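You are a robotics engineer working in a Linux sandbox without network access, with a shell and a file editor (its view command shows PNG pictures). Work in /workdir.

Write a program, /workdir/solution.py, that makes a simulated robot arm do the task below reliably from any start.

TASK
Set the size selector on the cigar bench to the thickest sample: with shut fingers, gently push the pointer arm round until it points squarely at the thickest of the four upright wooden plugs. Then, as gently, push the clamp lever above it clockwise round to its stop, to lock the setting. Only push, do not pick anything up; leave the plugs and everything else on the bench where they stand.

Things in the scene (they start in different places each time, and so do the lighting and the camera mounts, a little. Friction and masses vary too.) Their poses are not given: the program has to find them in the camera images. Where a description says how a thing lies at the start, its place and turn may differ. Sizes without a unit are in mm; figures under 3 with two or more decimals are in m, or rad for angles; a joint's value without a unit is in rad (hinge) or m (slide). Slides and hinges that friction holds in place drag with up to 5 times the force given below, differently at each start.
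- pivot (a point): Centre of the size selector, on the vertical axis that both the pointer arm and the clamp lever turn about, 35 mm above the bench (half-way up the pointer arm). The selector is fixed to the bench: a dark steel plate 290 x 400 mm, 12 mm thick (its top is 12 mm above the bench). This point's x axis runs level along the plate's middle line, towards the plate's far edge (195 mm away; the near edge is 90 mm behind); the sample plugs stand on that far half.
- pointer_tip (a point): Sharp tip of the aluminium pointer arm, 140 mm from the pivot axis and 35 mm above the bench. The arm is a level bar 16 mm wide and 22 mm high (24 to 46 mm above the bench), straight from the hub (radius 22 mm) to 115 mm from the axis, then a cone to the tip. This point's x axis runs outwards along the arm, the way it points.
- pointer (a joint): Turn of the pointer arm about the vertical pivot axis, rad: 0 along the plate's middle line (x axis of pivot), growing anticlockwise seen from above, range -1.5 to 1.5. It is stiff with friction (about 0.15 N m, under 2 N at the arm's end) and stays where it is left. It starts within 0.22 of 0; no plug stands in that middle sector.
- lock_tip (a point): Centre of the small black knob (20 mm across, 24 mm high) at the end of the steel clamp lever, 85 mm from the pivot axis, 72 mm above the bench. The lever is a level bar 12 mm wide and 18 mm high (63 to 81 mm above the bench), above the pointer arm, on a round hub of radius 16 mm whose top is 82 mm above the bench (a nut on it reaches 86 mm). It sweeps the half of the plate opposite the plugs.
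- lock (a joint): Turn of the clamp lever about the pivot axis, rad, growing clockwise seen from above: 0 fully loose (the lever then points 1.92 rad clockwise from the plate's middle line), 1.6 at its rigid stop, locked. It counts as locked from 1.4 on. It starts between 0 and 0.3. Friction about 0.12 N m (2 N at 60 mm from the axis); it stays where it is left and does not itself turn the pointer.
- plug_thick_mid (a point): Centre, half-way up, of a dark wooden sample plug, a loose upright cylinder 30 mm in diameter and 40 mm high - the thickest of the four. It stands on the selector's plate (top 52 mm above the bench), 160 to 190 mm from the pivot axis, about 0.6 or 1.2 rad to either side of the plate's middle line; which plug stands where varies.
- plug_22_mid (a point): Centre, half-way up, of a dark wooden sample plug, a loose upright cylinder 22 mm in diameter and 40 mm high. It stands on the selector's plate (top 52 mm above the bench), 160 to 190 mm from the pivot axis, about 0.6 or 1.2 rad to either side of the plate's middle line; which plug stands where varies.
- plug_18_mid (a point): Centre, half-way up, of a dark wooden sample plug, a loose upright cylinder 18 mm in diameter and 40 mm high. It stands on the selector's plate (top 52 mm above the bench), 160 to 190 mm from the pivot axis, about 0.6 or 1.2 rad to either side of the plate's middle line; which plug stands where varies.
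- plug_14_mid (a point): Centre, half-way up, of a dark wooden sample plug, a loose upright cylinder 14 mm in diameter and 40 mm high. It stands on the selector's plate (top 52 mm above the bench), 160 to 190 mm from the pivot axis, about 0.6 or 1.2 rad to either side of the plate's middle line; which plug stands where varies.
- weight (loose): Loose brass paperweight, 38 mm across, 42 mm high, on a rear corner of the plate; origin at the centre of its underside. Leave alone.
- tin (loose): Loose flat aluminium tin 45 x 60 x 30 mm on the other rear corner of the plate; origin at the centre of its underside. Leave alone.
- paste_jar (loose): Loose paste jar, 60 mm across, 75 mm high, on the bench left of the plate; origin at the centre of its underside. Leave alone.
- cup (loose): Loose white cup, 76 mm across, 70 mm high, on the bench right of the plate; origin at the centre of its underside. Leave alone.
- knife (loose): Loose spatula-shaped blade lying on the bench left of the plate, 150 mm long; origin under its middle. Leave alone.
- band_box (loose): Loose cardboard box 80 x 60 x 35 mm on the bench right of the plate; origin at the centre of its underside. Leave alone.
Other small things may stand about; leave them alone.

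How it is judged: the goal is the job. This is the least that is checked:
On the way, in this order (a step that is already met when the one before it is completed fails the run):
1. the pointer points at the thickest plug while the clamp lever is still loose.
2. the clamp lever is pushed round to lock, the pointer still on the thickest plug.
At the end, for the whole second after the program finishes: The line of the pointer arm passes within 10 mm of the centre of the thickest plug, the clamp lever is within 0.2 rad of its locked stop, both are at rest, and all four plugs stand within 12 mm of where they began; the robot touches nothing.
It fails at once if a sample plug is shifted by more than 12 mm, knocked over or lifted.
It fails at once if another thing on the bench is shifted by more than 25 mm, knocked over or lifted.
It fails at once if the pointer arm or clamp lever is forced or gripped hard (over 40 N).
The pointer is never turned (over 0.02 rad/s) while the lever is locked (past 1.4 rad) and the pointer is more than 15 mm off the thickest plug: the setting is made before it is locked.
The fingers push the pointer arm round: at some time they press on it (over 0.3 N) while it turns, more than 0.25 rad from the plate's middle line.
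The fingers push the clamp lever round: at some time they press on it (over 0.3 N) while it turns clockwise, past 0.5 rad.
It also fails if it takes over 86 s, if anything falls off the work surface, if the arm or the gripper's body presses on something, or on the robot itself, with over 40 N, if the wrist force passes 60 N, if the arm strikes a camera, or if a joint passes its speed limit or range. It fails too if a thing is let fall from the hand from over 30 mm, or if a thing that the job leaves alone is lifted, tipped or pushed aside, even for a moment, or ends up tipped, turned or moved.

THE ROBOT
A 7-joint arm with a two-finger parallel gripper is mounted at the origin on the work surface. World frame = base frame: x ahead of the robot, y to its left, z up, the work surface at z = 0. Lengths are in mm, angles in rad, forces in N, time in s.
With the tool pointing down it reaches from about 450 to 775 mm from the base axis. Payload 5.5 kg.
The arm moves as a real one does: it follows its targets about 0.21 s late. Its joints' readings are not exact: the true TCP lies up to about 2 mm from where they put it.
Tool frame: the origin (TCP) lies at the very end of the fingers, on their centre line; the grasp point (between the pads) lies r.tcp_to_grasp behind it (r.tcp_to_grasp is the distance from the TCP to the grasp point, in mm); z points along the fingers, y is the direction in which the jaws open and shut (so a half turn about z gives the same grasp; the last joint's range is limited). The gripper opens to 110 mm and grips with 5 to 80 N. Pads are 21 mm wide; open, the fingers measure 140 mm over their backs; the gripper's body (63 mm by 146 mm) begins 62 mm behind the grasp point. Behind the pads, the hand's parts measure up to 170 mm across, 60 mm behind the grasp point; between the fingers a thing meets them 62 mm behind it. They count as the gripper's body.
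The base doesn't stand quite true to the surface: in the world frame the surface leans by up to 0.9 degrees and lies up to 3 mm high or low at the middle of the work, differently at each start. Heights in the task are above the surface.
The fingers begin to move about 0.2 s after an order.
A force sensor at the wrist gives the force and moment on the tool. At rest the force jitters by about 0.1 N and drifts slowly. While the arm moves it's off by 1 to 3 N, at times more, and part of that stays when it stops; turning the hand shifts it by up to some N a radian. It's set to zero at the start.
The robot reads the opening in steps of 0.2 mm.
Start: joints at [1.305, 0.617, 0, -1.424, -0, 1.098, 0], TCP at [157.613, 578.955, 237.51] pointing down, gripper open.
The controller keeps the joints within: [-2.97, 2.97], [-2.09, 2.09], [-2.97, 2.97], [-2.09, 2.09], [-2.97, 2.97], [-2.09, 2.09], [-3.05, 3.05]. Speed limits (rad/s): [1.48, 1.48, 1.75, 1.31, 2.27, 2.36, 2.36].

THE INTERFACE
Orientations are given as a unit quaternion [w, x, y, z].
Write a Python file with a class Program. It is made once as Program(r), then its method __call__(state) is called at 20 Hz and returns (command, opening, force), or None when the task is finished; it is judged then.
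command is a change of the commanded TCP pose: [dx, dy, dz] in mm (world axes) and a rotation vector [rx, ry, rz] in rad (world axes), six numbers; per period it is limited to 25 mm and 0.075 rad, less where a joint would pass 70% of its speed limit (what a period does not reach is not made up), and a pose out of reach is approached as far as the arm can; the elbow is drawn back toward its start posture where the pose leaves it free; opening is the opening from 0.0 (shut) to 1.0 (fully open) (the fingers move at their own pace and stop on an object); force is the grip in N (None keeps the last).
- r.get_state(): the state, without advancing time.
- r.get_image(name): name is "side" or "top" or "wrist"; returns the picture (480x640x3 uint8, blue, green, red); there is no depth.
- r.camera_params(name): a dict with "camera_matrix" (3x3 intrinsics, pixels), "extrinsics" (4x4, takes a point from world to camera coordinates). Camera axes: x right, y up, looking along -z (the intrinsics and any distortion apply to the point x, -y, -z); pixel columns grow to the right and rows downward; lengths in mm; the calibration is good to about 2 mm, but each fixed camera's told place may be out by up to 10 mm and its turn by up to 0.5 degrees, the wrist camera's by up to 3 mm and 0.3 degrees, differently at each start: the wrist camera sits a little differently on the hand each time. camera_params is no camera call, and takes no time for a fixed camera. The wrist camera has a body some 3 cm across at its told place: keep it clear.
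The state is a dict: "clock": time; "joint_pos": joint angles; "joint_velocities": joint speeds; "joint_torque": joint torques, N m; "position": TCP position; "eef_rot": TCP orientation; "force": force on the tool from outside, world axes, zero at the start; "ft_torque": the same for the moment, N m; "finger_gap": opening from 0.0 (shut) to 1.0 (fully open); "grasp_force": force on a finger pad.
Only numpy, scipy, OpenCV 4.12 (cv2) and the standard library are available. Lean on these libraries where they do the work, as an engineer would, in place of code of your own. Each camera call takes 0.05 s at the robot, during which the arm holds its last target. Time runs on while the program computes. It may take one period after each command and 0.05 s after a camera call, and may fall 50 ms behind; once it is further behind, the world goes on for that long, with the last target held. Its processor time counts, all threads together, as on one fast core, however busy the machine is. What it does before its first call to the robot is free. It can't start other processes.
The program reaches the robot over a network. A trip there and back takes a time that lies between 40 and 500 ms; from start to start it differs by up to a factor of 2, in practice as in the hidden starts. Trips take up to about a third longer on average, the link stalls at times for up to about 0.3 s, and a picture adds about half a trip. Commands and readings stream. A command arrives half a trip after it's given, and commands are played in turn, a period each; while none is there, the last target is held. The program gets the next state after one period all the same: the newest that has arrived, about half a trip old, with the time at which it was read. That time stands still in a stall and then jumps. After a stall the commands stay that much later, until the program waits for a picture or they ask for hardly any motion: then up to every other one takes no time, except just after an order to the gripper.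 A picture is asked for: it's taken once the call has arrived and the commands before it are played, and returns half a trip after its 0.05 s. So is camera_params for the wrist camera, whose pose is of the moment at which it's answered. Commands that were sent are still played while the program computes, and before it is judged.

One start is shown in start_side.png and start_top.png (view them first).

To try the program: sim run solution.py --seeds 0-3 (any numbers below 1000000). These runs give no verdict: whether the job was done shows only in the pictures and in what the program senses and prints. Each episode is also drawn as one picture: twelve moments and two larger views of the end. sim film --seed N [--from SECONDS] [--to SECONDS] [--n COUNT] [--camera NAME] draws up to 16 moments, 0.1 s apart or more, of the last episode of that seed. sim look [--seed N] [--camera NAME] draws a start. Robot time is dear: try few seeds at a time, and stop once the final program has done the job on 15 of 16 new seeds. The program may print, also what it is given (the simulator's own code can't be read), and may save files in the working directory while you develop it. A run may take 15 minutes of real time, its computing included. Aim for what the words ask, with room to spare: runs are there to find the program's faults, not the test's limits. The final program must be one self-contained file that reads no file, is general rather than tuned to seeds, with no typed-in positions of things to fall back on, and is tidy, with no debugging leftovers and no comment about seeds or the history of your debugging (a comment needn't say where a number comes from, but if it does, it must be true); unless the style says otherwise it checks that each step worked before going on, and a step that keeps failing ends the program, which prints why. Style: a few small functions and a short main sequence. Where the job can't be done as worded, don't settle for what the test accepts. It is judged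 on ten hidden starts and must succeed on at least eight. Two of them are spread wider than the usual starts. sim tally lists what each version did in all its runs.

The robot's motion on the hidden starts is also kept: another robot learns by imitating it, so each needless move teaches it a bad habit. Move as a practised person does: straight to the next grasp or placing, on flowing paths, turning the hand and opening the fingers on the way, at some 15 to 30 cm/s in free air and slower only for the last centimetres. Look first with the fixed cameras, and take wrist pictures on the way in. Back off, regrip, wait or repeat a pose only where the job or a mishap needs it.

View /workdir/start_side.png

View /workdir/start_top.png

```bash
cd /workdir; ls -la; sim --help; sim run --help; sim look --help; sim film --help; nproc; python3 -V
```

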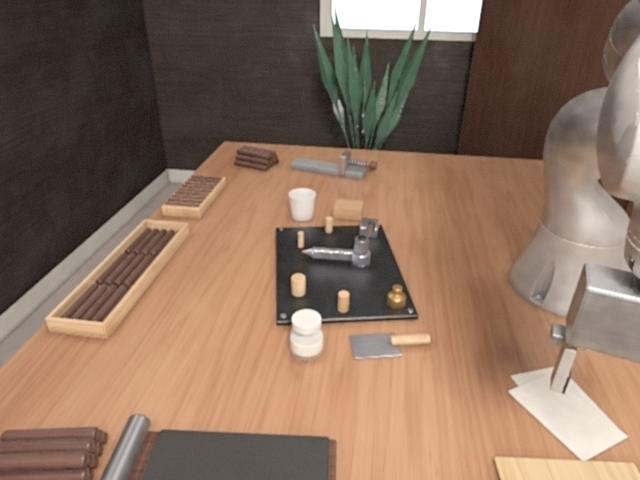

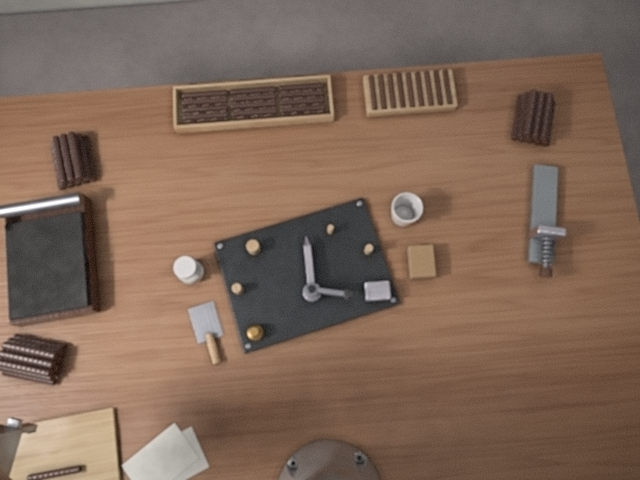

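```text
total 792
drwxr-xr-x  3 agent agent   4096 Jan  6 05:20 .
drwxr-xr-x 23 root  root    4096 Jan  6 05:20 ..
drwxr-xr-x  2 agent agent   4096 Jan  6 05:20 pics
-rw-r--r--  1 agent agent 389038 Jan  1  1970 start_side.png
-rw-r--r--  1 agent agent 406307 Jan  1  1970 start_top.png
usage: sim [-h] {run,look,film,tally} ...

positional arguments:
  {run,look,film,tally}

options:
  -h, --help            show this help message and exit
usage: sim run [-h] [--seeds SEEDS] [--film] program

positional arguments:
  program

options:
  -h, --help     show this help message and exit
  --seeds SEEDS
  --film
usage: sim look [-h] [--seed SEED] [--camera CAMERA]

options:
  -h, --help       show this help message and exit
  --seed SEED
  --camera CAMERA
usage: sim film [-h] [--seed SEED] [--from START] [--to STOP] [--n N]
                [--camera CAMERA]

options:
  -h, --help       show this help message and exit
  --seed SEED
  --from START
  --to STOP
  --n N
  --camera CAMERA
4
Python 3.13.15
```

```bash
cd /workdir; cat > grab.py <<'E'
import numpy as np, cv2, pickle, time
class Program:
    def __init__(s,r):
        s.r=r
        d={}
        print(r.tcp_to_grasp, [a for a in dir(r) if not a.startswith('_')])
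        d['state']=r.get_state()
        for n in ['top','side','wrist']:
            d[n]=r.get_image(n); d[n+'_p']=r.camera_params(n)
            print(n,d[n+'_p'], r.get_state()['clock'])
        print(d['state'])
        pickle.dump(d,open('data/g_%d.pkl'%(time.time_ns()),'wb'))
    def __call__(s,st): return None
E
mkdir -p data; time sim run grab.py --seeds 0-1; ls data pics; for s in 2 3; do sim look --seed $s; done
```

```text
seed 0: ran (2.3 s)
  peaks (forces smoothed over 0.04 s; joint_speed as a share of its limit): {'wrist_N': 0.03, 'joint_speed': 0.0}
  printed:
    12.5 ['MotionError', 'camera_params', 'get_image', 'get_state', 'tcp_to_grasp']
    top {'camera_matrix': array([[536.7466095 ,   0.        , 320.85637558],
           [  0.        , 536.7466095 , 243.82479558],
           [  0.        ,   0.        ,   1.        ]]), 'extrinsics': array([[ 1.78479963e-02, -9.99828498e-01, -4.94208218e-03,
            -3.14509055e+01],
           [ 9.76167673e-01,  1.63559733e-02,  2.16400452e-01,
            -5.60944898e+02],
           [-2.16282506e-01, -8.68661534e-03,  9.76292180e-01,
            -1.24506696e+03],
           [ 0.00000000e+00,  0.00000000e+00,  0.00000000e+00,
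             1.00000000e+00]])} 0.2083
    side {'camera_matrix': array([[494.08640071,   0.        , 320.65825817],
           [  0.        , 494.08640071, 232.98533452],
           [  0.        ,   0.        ,   1.        ]]), 'extrinsics': array([[-9.91847252e-01, -1.27414586e-01, -2.13349640e-03,
             5.54219665e+02],
           [ 6.14435166e-02, -4.92834886e-01,  8.67950730e-01,
            -1.03800985e+02],
           [-1.11641044e-01,  8.60743457e-01,  4.96645727e-01,
            -1.11123878e+03],
           [ 0.00000000e+00,  0.00000000e+00,  0.00000000e+00,
             1.00000000e+00]])} 0.5167
    wrist {'camera_matrix': array([[341.95759035,   0.        , 318.42744323],
           [  0.        , 341.95759035, 235.79970303],
           [  0.        ,   0.        ,   1.        ]]), 'extrinsics': array([[ 9.64713743e-01, -2.63298313e-01, -1.18024720e-03,
             1.86149133e+01],
           [ 2.50646046e-01,  9.19710884e-01, -3.02172881e-01,
            -5.33755725e+02],
           [ 8.06470959e-02,  2.91214507e-01,  9.53252410e-01,
            -5.63118913e+02],
           [ 0.00000000e+00,  0.00000000e+00,  0.00000000e+00,
             1.00000000e+00]])} 0.9333
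    {'clock': 0.0, 'joint_pos': array([ 1.30498243e+00,  6.17290278e-01,  3.38592314e-05, -1.42439272e+00,
           -8.32733722e-08,  1.09825347e+00,  3.34753062e-05]), 'joint_velocities': array([-6.85541991e-04, -6.43496771e-04, -6.72111921e-04, -5.64922420e-04,
            5.26981785e-04,  9.24967666e-04,  6.64623983e-05]), 'joint_torque': array([-1.81764149e-01, -6.05781766e+01, -6.02831357e-01,  2.45814316e+01,
           -6.52306295e-01,  2.69734421e-02,  1.63415634e-02]), 'position': array([157.60999527, 578.97454014, 237.5186956 ]), 'eef_rot': array([ 6.52037386e-04, -6.07165212e-01,  7.94575182e-01,  5.10567624e-04]), 'force': array([0., 0., 0.]), 'ft_torque': array([-0.00235917, -0.001526  , -0.00354856]), 'grasp_force': 0.0, 'finger_gap': 0.9992579185520362}
seed 1: ran (2.44 s)
  peaks (forces smoothed over 0.04 s; joint_speed as a share of its limit): {'wrist_N': 0.03, 'joint_speed': 0.0}
  printed:
    12.5 ['MotionError', 'camera_params', 'get_image', 'get_state', 'tcp_to_grasp']
    top {'camera_matrix': array([[536.7466095 ,   0.        , 320.85637558],
           [  0.        , 536.7466095 , 243.82479558],
           [  0.        ,   0.        ,   1.        ]]), 'extrinsics': array([[-9.82929394e-02, -9.95155959e-01, -1.76496015e-03,
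             3.20860214e+01],
           [ 9.72598428e-01, -9.64400879e-02,  2.11545757e-01,
            -5.59608880e+02],
           [-2.10691233e-01,  1.90768568e-02,  9.77366501e-01,
            -1.22544658e+03],
           [ 0.00000000e+00,  0.00000000e+00,  0.00000000e+00,
             1.00000000e+00]])} 0.2333
    side {'camera_matrix': array([[494.08640071,   0.        , 320.65825817],
           [  0.        , 494.08640071, 232.98533452],
           [  0.        ,   0.        ,   1.        ]]), 'extrinsics': array([[-9.95445734e-01, -9.45796757e-02,  1.19363017e-02,
             5.39241207e+02],
           [ 5.57651471e-02, -4.76170852e-01,  8.77582798e-01,
            -1.11207589e+02],
           [-7.73177775e-02,  8.74251682e-01,  4.79276493e-01,
            -1.12184307e+03],
           [ 0.00000000e+00,  0.00000000e+00,  0.00000000e+00,
             1.00000000e+00]])} 0.5333
    wrist {'camera_matrix': array([[341.95759035,   0.        , 318.42744323],
           [  0.        , 341.95759035, 235.79970303],
           [  0.        ,   0.        ,   1.        ]]), 'extrinsics': array([[ 9.64713759e-01, -2.63298253e-01, -1.18036262e-03,
             1.86137110e+01],
           [ 2.50645937e-01,  9.19710842e-01, -3.02173098e-01,
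            -5.33755028e+02],
           [ 8.06472411e-02,  2.91214692e-01,  9.53252341e-01,
            -5.63120667e+02],
           [ 0.00000000e+00,  0.00000000e+00,  0.00000000e+00,
             1.00000000e+00]])} 1.05
    {'clock': 0.0, 'joint_pos': array([ 1.30500380e+00,  6.17309932e-01,  3.96474683e-06, -1.42441417e+00,
            6.03575753e-06,  1.09831017e+00, -8.99066042e-06]), 'joint_velocities': array([-5.84481555e-04, -2.55013707e-05,  7.28531850e-04,  6.06433256e-04,
            4.46642152e-04,  3.40102192e-04,  3.68782629e-04]), 'joint_torque': array([-7.42042672e-01, -6.01512381e+01, -8.59454565e-01,  2.47957154e+01,
           -6.68582604e-01, -7.17765926e-03,  1.60460840e-02]), 'position': array([157.60481628, 578.94646185, 237.4992227 ]), 'eef_rot': array([ 6.16793964e-04, -6.07179814e-01,  7.94564073e-01,  4.76153795e-04]), 'force': array([0., 0., 0.]), 'ft_torque': array([ 0.00350175, -0.00801185,  0.00237039]), 'grasp_force': 0.0, 'finger_gap': 0.9992579185520362}
2 run
data:
g_1799212896296145947.pkl
g_1799212896393636839.pkl

pics:
picture: /workdir/pics/look_1.png
picture: /workdir/pics/look_2.png

real	0m4.819s
user	0m0.034s
sys	0m0.012s
```

```bash
cd /workdir; ls pics; python3 -c "
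import pickle,glob,cv2,numpy as np
rows=[]
for f in sorted(glob.glob('data/g_*.pkl')):
    d=pickle.load(open(f,'rb')); rows.append(np.hstack([d['top'],d['side'],d['wrist']]))
cv2.imwrite('v.png',np.vstack(rows))
"
```

View /workdir/v.png

View /workdir/pics/look_1.png

```text
look_1.png
look_2.png
```

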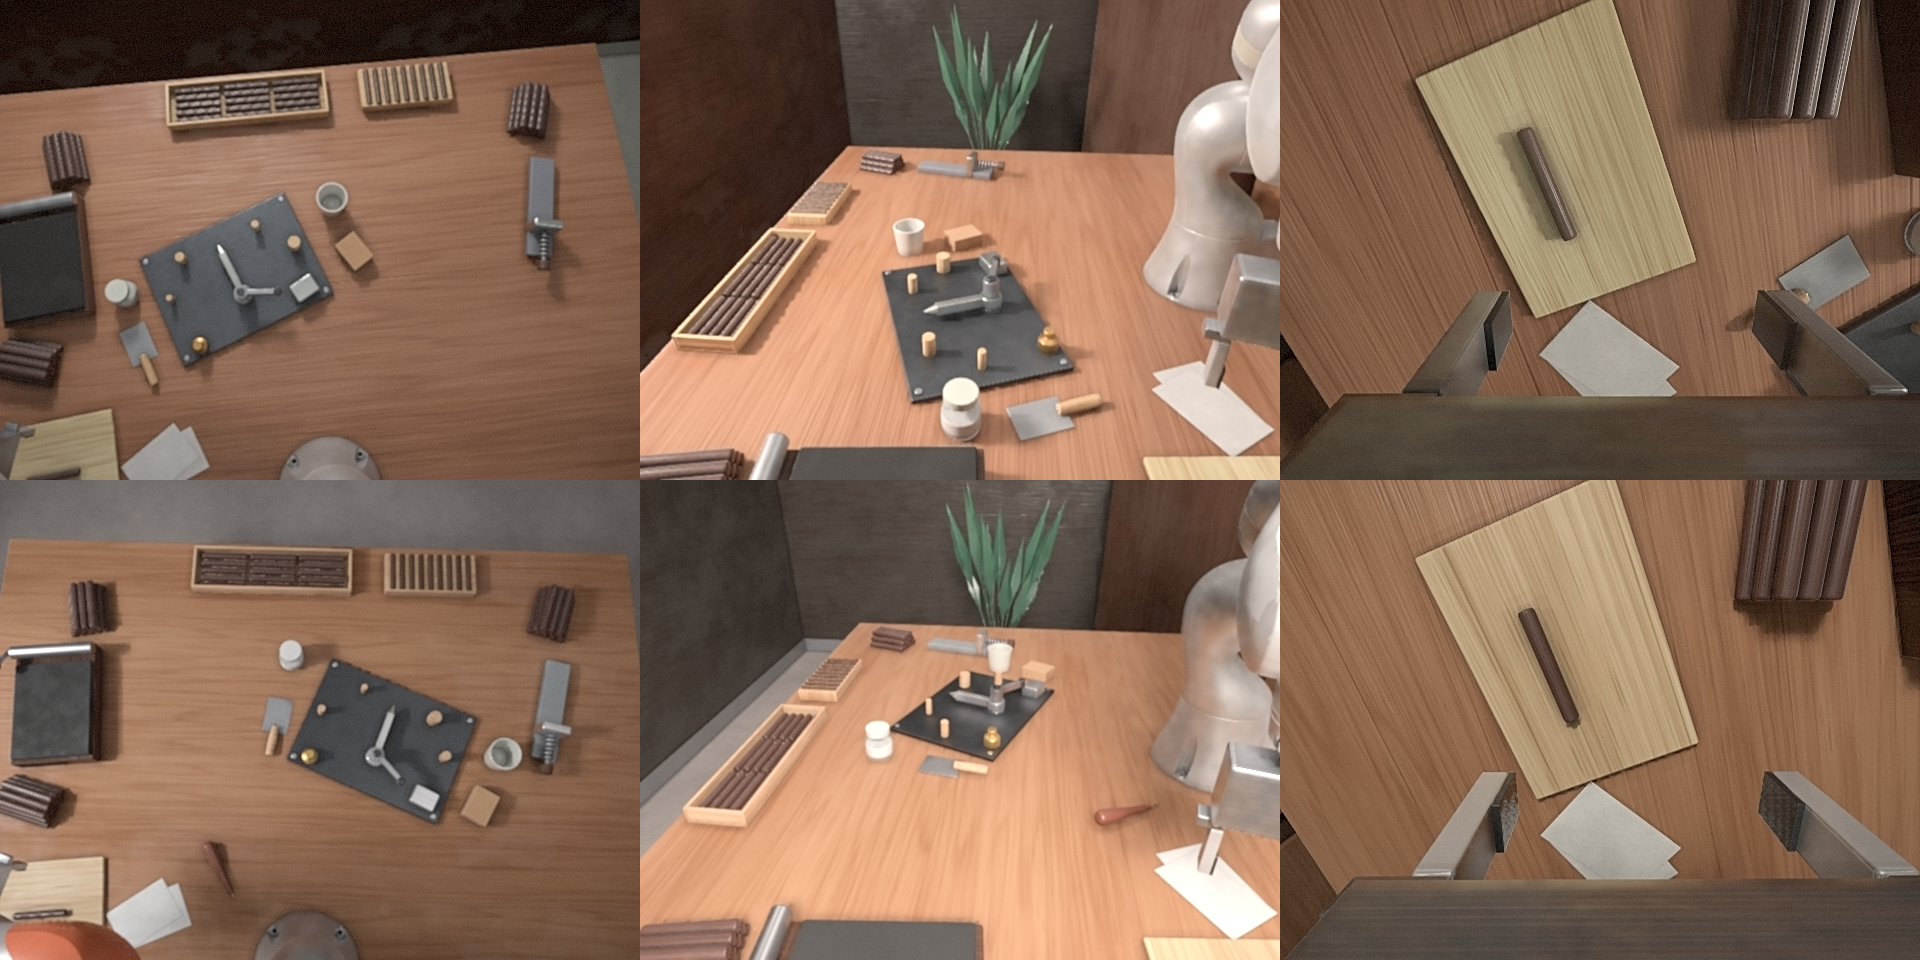

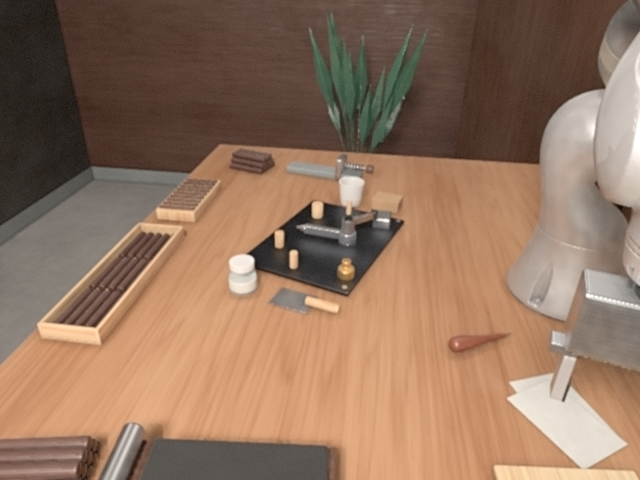

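```bash
cd /workdir; sed -i '/print/d' grab.py; sim run grab.py --seeds 2-11 | grep -c ran; python3 -c "
import pickle,glob,cv2,numpy as np
from scipy.spatial.transform import Rotation as R
np.set_printoptions(precision=3,suppress=True)
rows=[]
for f in sorted(glob.glob('data/g_*.pkl')):
    d=pickle.load(open(f,'rb')); rows.append(d['top'])
    E=np.linalg.inv(d['wrist_p']['extrinsics']); s=d['state']
    T=np.eye(4);T[:3,:3]=R.from_quat(s['eef_rot'],scalar_first=True).as_matrix();T[:3,3]=s['position']
    print((np.linalg.inv(T)@E)[:3,3], np.linalg.inv(d['top_p']['extrinsics'])[:3,3],np.linalg.inv(d['side_p']['extrinsics'])[:3,3])
print(T,np.linalg.inv(T)@E)
cv2.imwrite('v.png',np.vstack([np.hstack(rows[i:i+3]) for i in range(0,12,3)]))
"
```

View /workdir/v.png

```text
10
[ -79.175   17.728 -137.909] [ 289.238    1.34  1316.15 ] [456.248 978.821 628.83 ]
[ -79.16    17.731 -137.88 ] [ 278.851  -33.086 1336.782] [432.019 975.95  643.169]
[ -79.167   17.727 -137.898] [ 282.618  -39.396 1344.215] [439.848 992.922 627.151]
[ -79.174   17.719 -137.897] [ 279.205  -39.306 1342.752] [436.374 969.029 660.879]
[ -79.171   17.705 -137.904] [ 270.752  -44.027 1316.983] [432.853 984.998 646.815]
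[ -79.163   17.716 -137.894] [ 302.212  -25.957 1340.209] [430.328 990.071 628.168]
[ -79.175   17.746 -137.89 ] [ 282.935  -19.53  1318.746] [ 438.425 1007.128  628.257]
[ -79.165   17.748 -137.89 ] [ 281.931   -7.758 1351.763] [458.841 997.584 628.828]
[ -79.178   17.737 -137.921] [ 247.48   -38.752 1321.429] [419.05  969.851 640.928]
[ -79.159   17.694 -137.861] [ 305.698  -17.471 1333.623] [ 429.657 1006.862  624.227]
[ -79.16    17.726 -137.906] [ 285.269  -38.739 1338.756] [ 448.677 1004.397  636.236]
[ -79.189   17.724 -137.924] [ 276.312  -13.909 1344.4  ] [446.314 970.128 632.731]
[[ -0.263  -0.965   0.    157.597]
 [ -0.965   0.263   0.001 578.926]
 [ -0.002   0.     -1.    237.49 ]
 [  0.      0.      0.      1.   ]] [[   0.001   -0.953   -0.304  -79.189]
 [  -1.      -0.      -0.001   17.724]
 [   0.001    0.304   -0.953 -137.924]
 [   0.       0.       0.       1.   ]]
```

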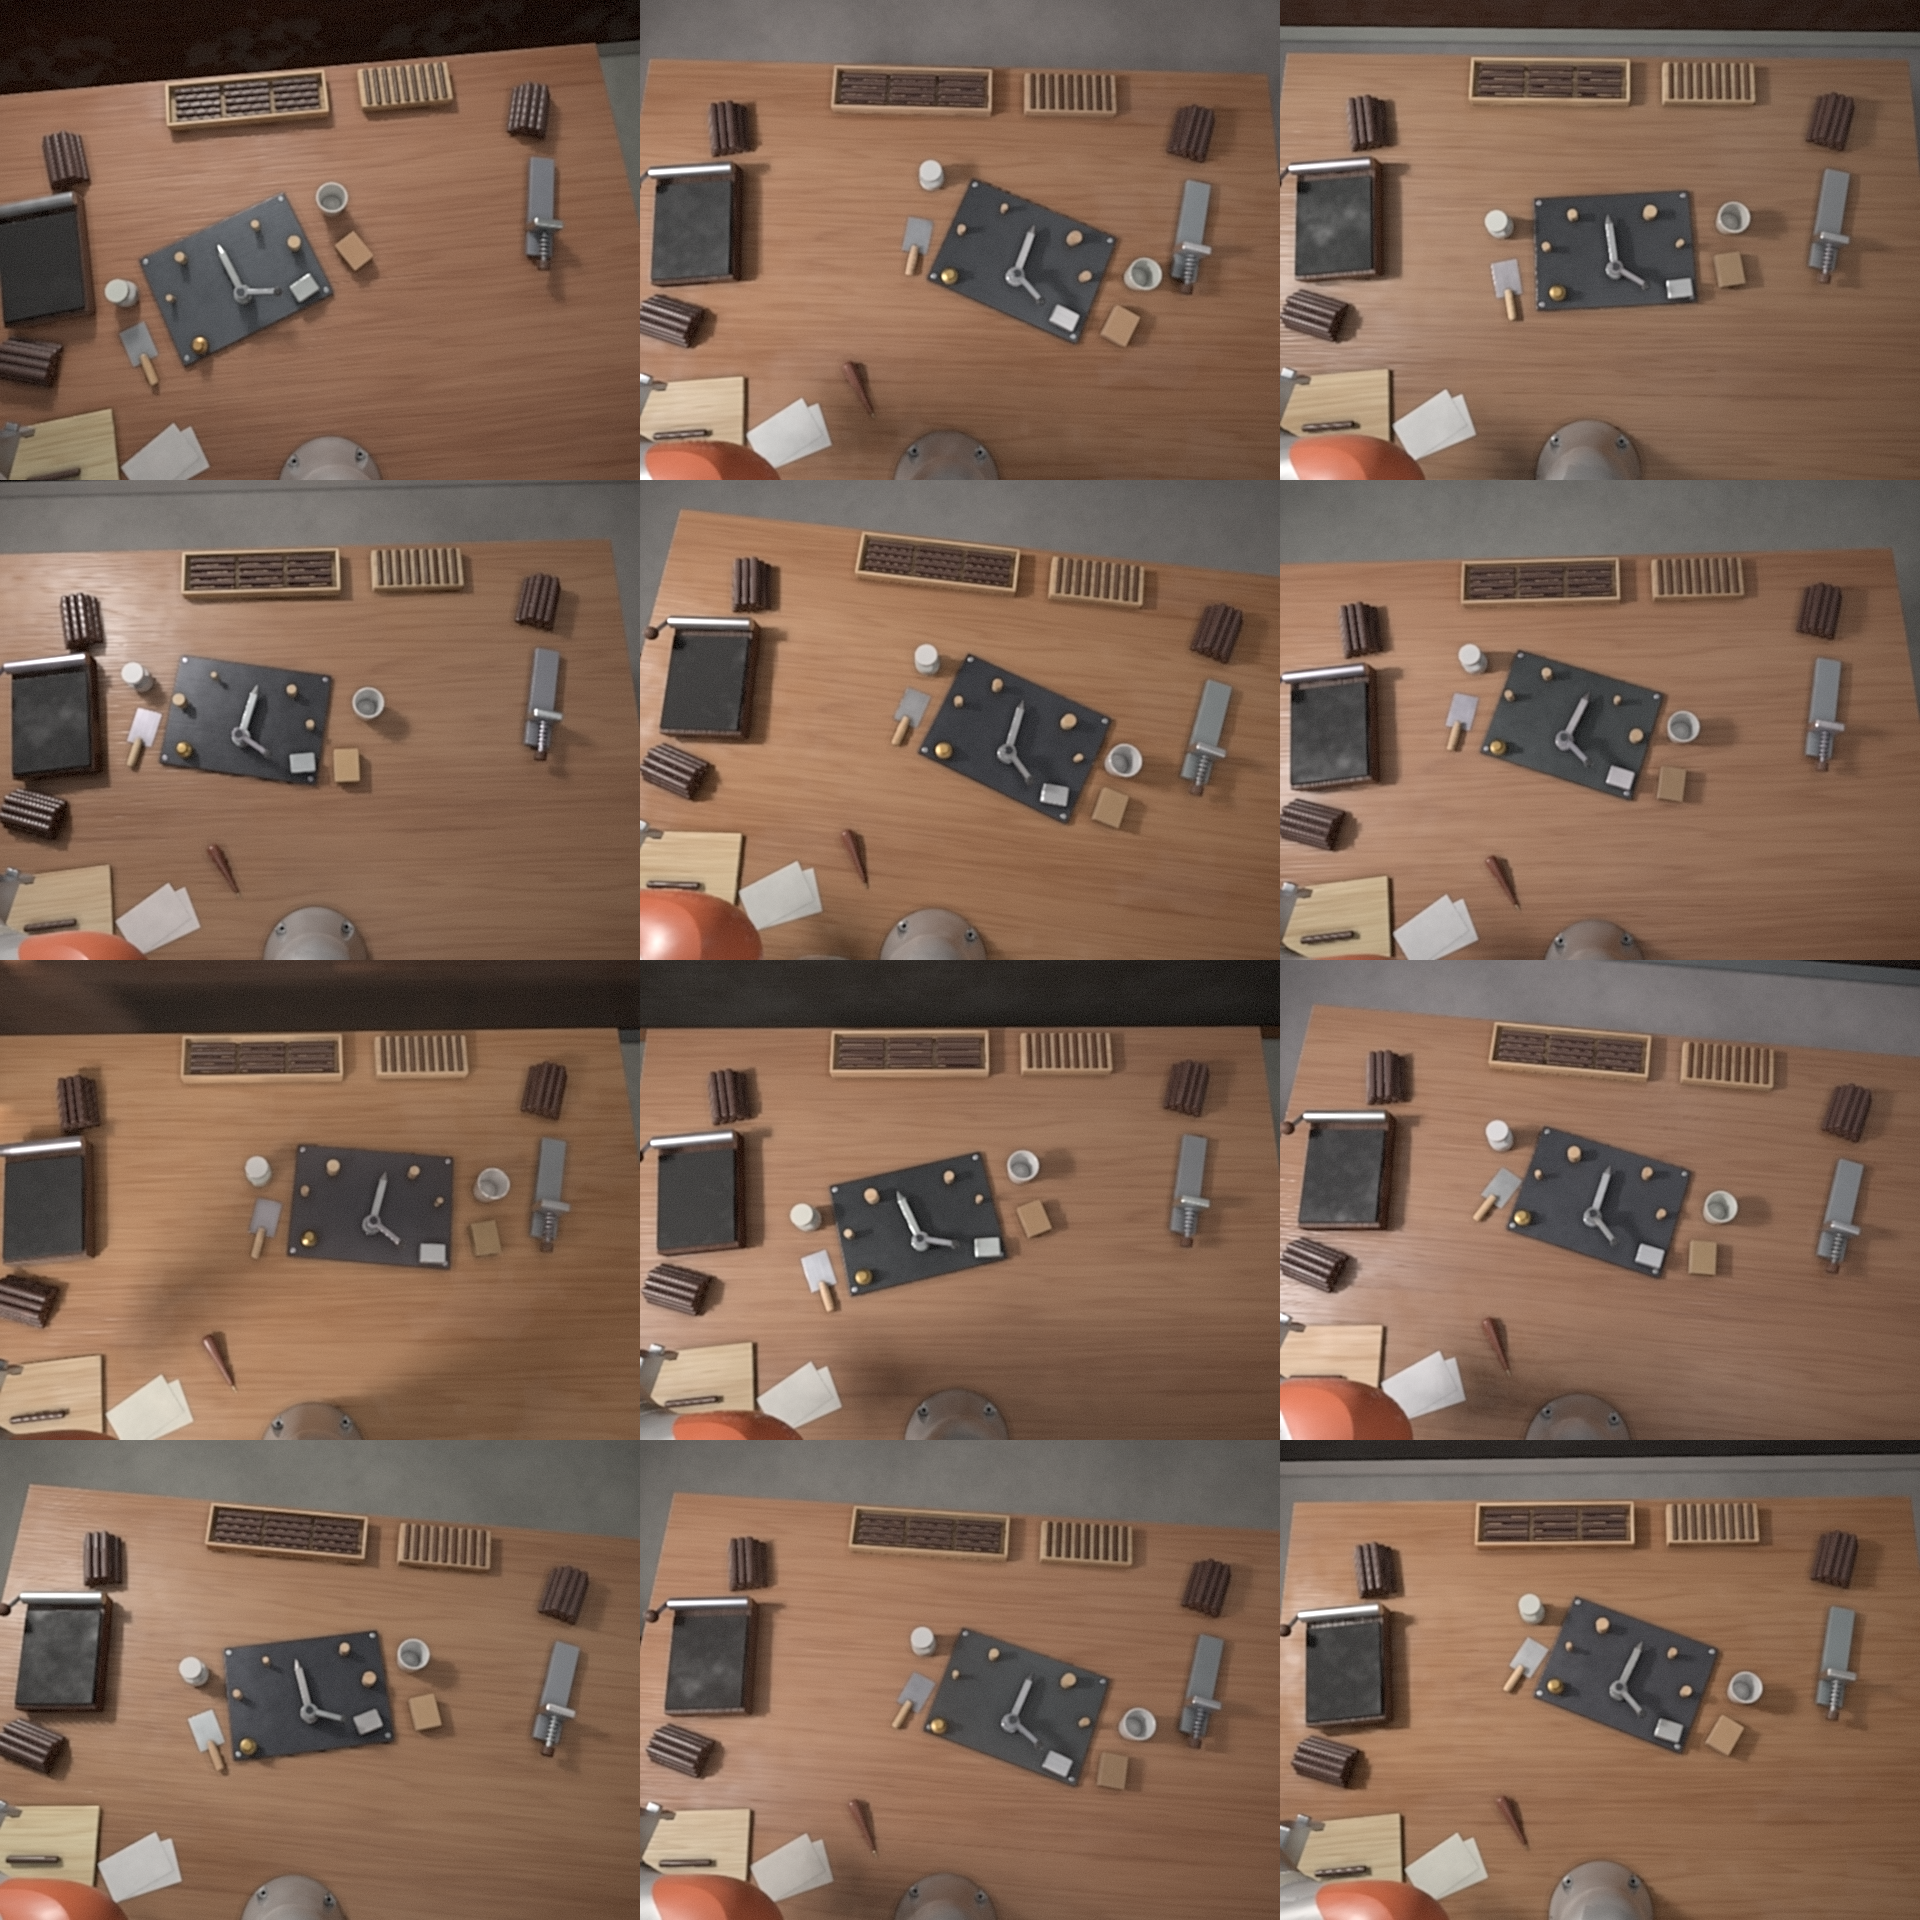

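```bash
cd /workdir; cat > t1.py <<'E'
import pickle,glob,cv2,numpy as np
np.set_printoptions(precision=3,suppress=True)
def proj(p,P):
    c=P@p['extrinsics'][:3,:3].T+p['extrinsics'][:3,3]; c=c*[1,-1,-1]
    u=c@p['camera_matrix'].T; return u[...,:2]/u[...,2:]
rows=[]
for f in sorted(glob.glob('data/g_*.pkl')):
    d=pickle.load(open(f,'rb'))
    X,Y=np.meshgrid(np.arange(200,950,2.),np.arange(-550,550,2.),indexing='ij')
    uv=proj(d['top_p'],np.dstack([X,Y,0*X+12])).astype('f4')
    im=cv2.remap(d['top'],uv[...,0],uv[...,1],cv2.INTER_LINEAR).astype('f4')
    b=cv2.GaussianBlur(im,(0,0),1)
    m=((b[...,2]-b[...,0])/(b.sum(2)+1)<0.08).astype('u1')
    m=cv2.morphologyEx(m,cv2.MORPH_OPEN,np.ones((5,5)))
    cs,_=cv2.findContours(m,cv2.RETR_EXTERNAL,cv2.CHAIN_APPROX_NONE)
    for c in cs:
        (cy,cx),(w,h),a=cv2.minAreaRect(c)
        if abs(max(w,h)*2-400)<40 and abs(min(w,h)*2-290)<40:
            yaw=-np.radians((a+45)%90-45); C=np.array([200+2*cx,-550+2*cy]); P=C-52.5*np.array([np.cos(yaw),np.sin(yaw)])
            print(P,np.hypot(*P),yaw,2*w,2*h)
            X,Y=np.meshgrid(np.arange(230,-130,-.75),np.arange(240,-240,-.75),indexing='ij')
            W=np.dstack([P[0]+X*np.cos(yaw)-Y*np.sin(yaw),P[1]+X*np.sin(yaw)+Y*np.cos(yaw),0*X+12])
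            uv=proj(d['top_p'],W).astype('f4')
            rows.append(cv2.remap(d['top'],uv[...,0],uv[...,1],cv2.INTER_CUBIC))
cv2.imwrite('v.png',np.vstack([np.hstack(rows[i:i+3]) for i in range(0,len(rows)//3*3,3)]))
E
python3 t1.py
```

View /workdir/v.png

```text
[462.541 174.703] 494.4346806548714 0.35877067572722365 290.0279541015625 395.5990905761719
[ 489.562 -156.151] 513.8620373739062 -0.3947911278930359 396.61541748046875 285.8461608886719
[482.74  -64.351] 487.01036569120606 0.06656824144956613 286.5639343261719 401.24273681640625
[537.96  169.988] 564.1777274848168 -0.17901529163014532 402.6045227050781 291.08233642578125
[ 506.749 -111.879] 518.9527104375195 -0.3320594695993515 397.2522277832031 283.15545654296875
[541.988  60.71 ] 545.3779381298067 -0.33929261512000675 394.50274658203125 281.7876892089844
[ 530.099 -153.048] 551.7509118724142 -0.09585913521210032 390.5831604003906 280.4373474121094
[473.536  79.678] 480.19244610698604 0.22810267684248584 282.00115966796875 398.6144714355469
[511.076  17.712] 511.38232659796006 0.21406076052087955 285.7603454589844 400.0474853515625
[ 481.003 -118.918] 495.48509140167886 -0.2837941023469776 393.8399963378906 282.0
[520.248 -45.062] 522.1961418593331 -0.37433362321591507 395.10394287109375 281.75177001953125
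```

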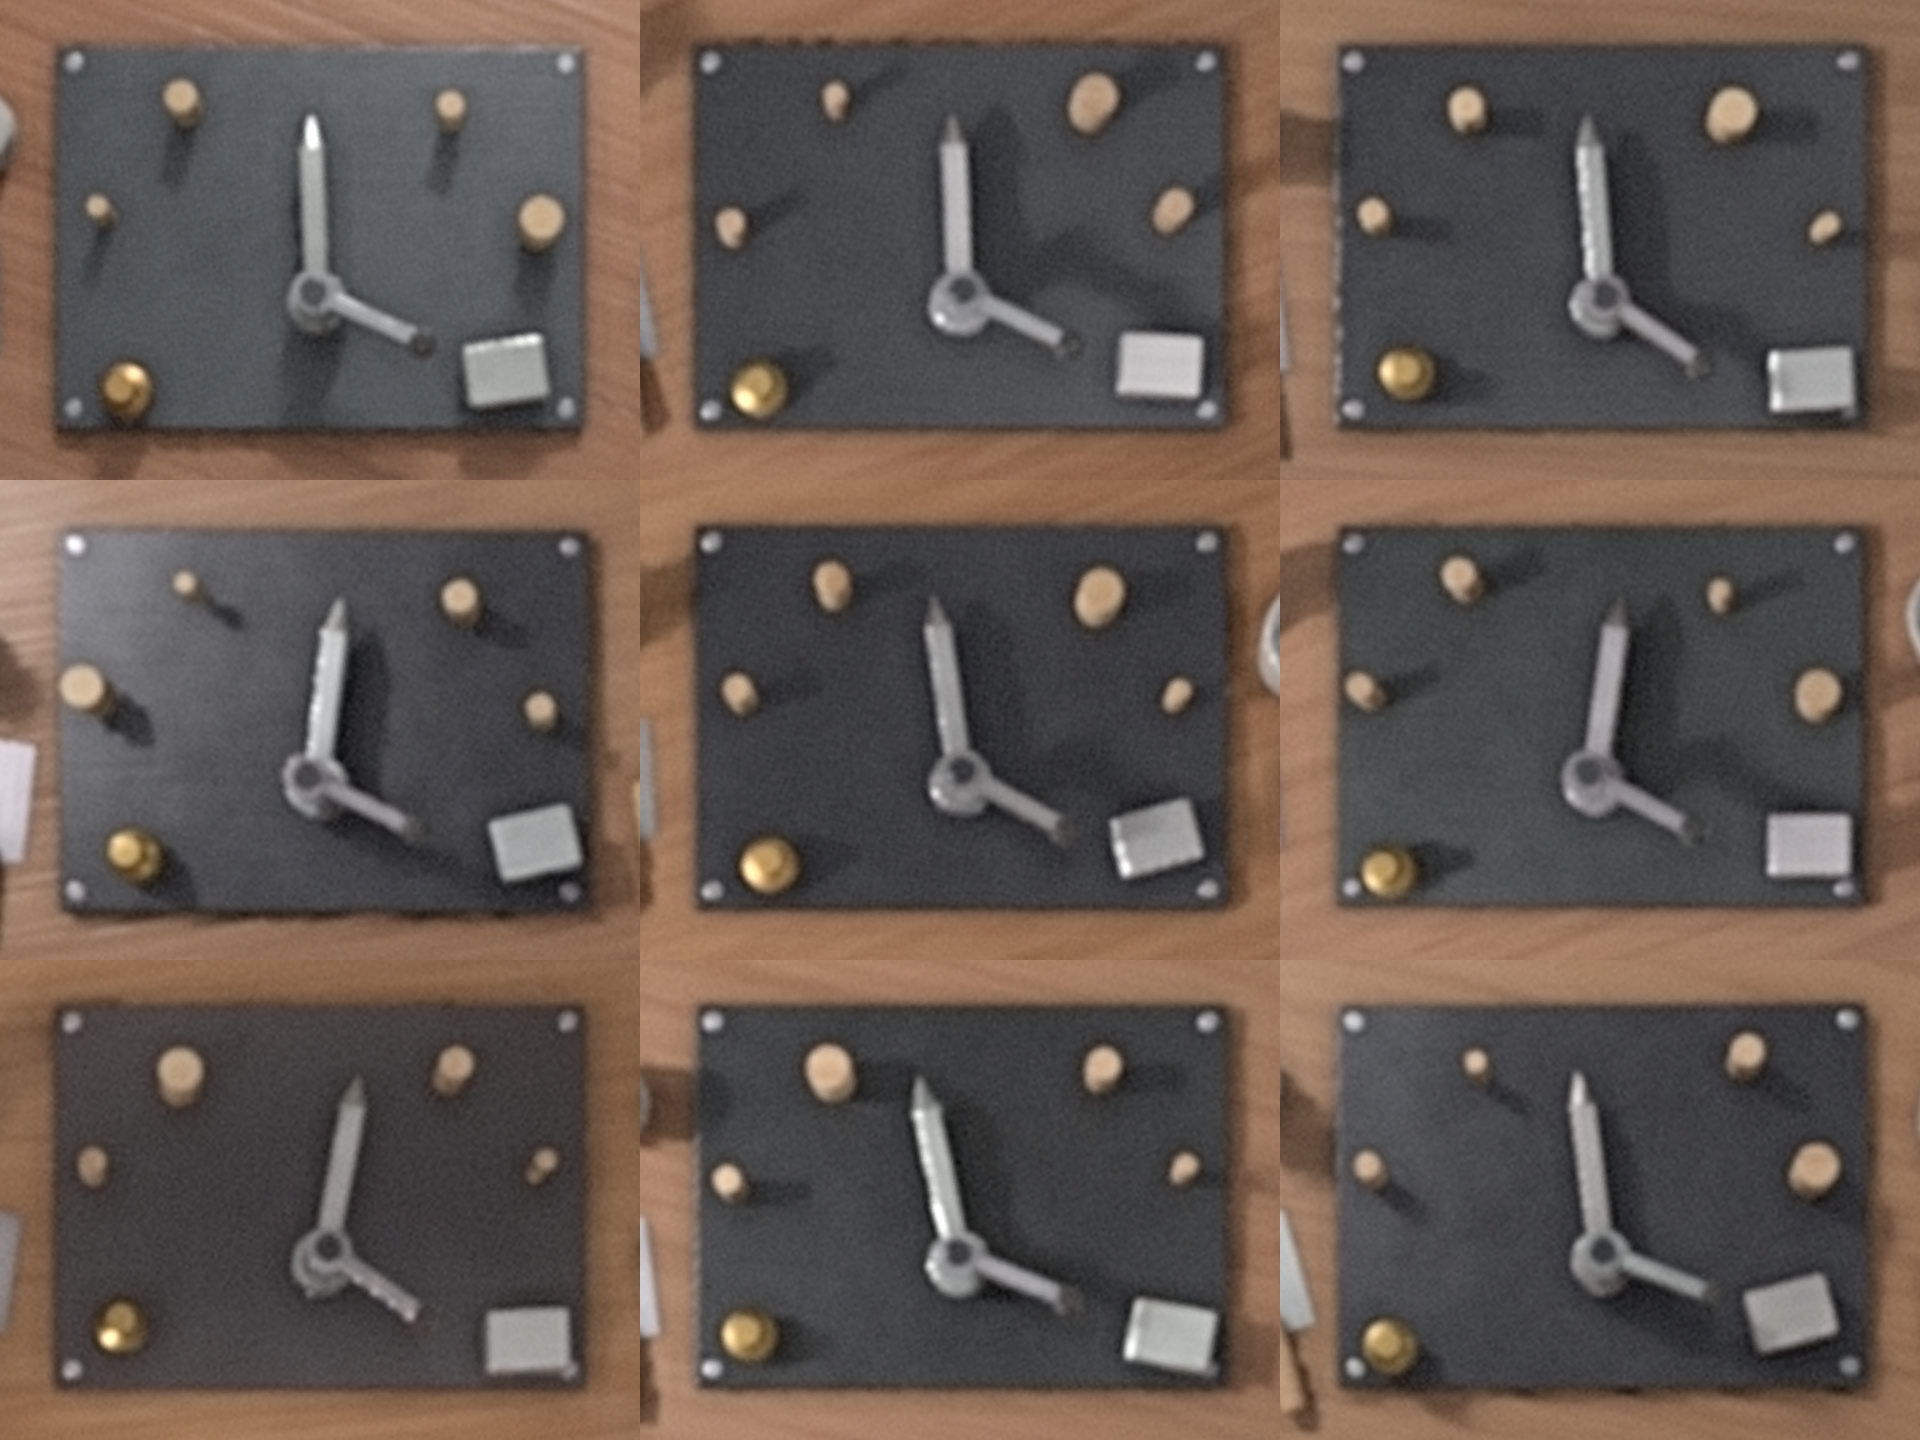

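```bash
cd /workdir; cat > grab2.py <<'E'
import numpy as np, cv2, pickle, time
from scipy.spatial.transform import Rotation as R
def proj(p,P):
    c=P@p['extrinsics'][:3,:3].T+p['extrinsics'][:3,3]; c=c*[1,-1,-1]
    u=c@p['camera_matrix'].T; return u[...,:2]/u[...,2:]
def rot(h): return R.from_euler('z',h)*R.from_euler('y',np.pi)
class Program:
    def __init__(s,r):
        s.r=r; s.g=s.run(); s.log=[]
    def __call__(s,st):
        s.st=st; s.log.append(st); return next(s.g,None)
    def go(s,p,h,T):
        n=int(T*20); t=np.linspace(0,1,n+1); w=np.diff(3*t*t-2*t**3)
        d=np.r_[p-s.p,(rot(h)*s.R.inv()).as_rotvec()]
        for a in w: yield d*a,0.,20
        s.p=p;s.R=rot(h)
        for i in range(12): yield np.zeros(6),0.,20
        s.d['w'].append((s.r.get_image('wrist'),s.r.camera_params('wrist'),s.r.get_state(),p,h))
        print(s.r.get_state()['position']-p)
    def run(s):
        r=s.r; d=s.d={'w':[]}
        d['top']=r.get_image('top');d['top_p']=r.camera_params('top')
        X,Y=np.meshgrid(np.arange(200,950,2.),np.arange(-550,550,2.),indexing='ij')
        uv=proj(d['top_p'],np.dstack([X,Y,0*X+12])).astype('f4')
        im=cv2.remap(d['top'],uv[...,0],uv[...,1],cv2.INTER_LINEAR).astype('f4')
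        b=cv2.GaussianBlur(im,(0,0),1)
        m=((b[...,2]-b[...,0])/(b.sum(2)+1)<0.08).astype('u1')
        m=cv2.morphologyEx(m,cv2.MORPH_OPEN,np.ones((5,5)))
        cs,_=cv2.findContours(m,cv2.RETR_EXTERNAL,cv2.CHAIN_APPROX_NONE)
        for c in cs:
            (cy,cx),(w,h),a=cv2.minAreaRect(c)
            if abs(max(w,h)*2-400)<40 and abs(min(w,h)*2-290)<40:
                yaw=-np.radians((a+45)%90-45); C=np.array([200+2*cx,-550+2*cy]); P=C-52.5*np.array([np.cos(yaw),np.sin(yaw)])
        d['plate']=(P,yaw)
        W=lambda x,y,z:np.r_[P,0]+R.from_euler('z',yaw).apply([x,y,z])
        s.p=s.st['position'];s.R=R.from_quat(s.st['eef_rot'],scalar_first=True)
        yield from s.go(W(50,70,180),yaw,3)
        yield from s.go(W(85,45,120),yaw+.3,1)
        yield from s.go(W(85,45,30),yaw+.3,1)
        d['side']=r.get_image('side');d['side_p']=r.camera_params('side')
        d['log']=s.log
        pickle.dump(d,open('data/h_%d.pkl'%(time.time_ns()),'wb'))
E
sim run grab2.py --seeds 0-2;python3 -c "
import pickle,glob,cv2,numpy as np
rows=[]
for f in sorted(glob.glob('data/h_*.pkl')):
    d=pickle.load(open(f,'rb')); rows.append(np.hstack([w[0] for w in d['w']]))
cv2.imwrite('v.png',np.vstack(rows))
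cv2.imwrite('v2.png',cv2.resize(d['side'][100:380,150:500],None,fx=3,fy=3,interpolation=cv2.INTER_CUBIC))
"
```

View /workdir/v.png

View /workdir/v2.png

```text
seed 0: ran (9.98 s)
  peaks (forces smoothed over 0.04 s; joint_speed as a share of its limit): {'wrist_N': 1.11, 'joint_speed': 0.47}
  printed:
    [-0.00038539 -0.03287323 -0.01283561]
    [-0.00385391 -0.01444426 -0.02668697]
    [ 0.01412968 -0.00963469  0.00590978]
seed 1: ran (10.32 s)
  peaks (forces smoothed over 0.04 s; joint_speed as a share of its limit): {'wrist_N': 0.82, 'joint_speed': 0.24}
  printed:
    [0.02046995 0.0103282  0.02127434]
    [ 0.03419943 -0.02839693  0.00876783]
    [ 0.00520406 -0.00948302  0.00346258]
seed 2: ran (11.3 s)
  peaks (forces smoothed over 0.04 s; joint_speed as a share of its limit): {'wrist_N': 1.06, 'joint_speed': 0.44}
  printed:
    [ 0.03370263 -0.00241664  0.02531344]
    [ 0.04471167 -0.01423582  0.02479144]
    [0.05144709 0.02605655 0.01386008]
seed 0 drawn, picture: /workdir/pics/film_15_0.png
seed 1 drawn, picture: /workdir/pics/film_15_1.png
seed 2 drawn, picture: /workdir/pics/film_15_2.png
3 run
```

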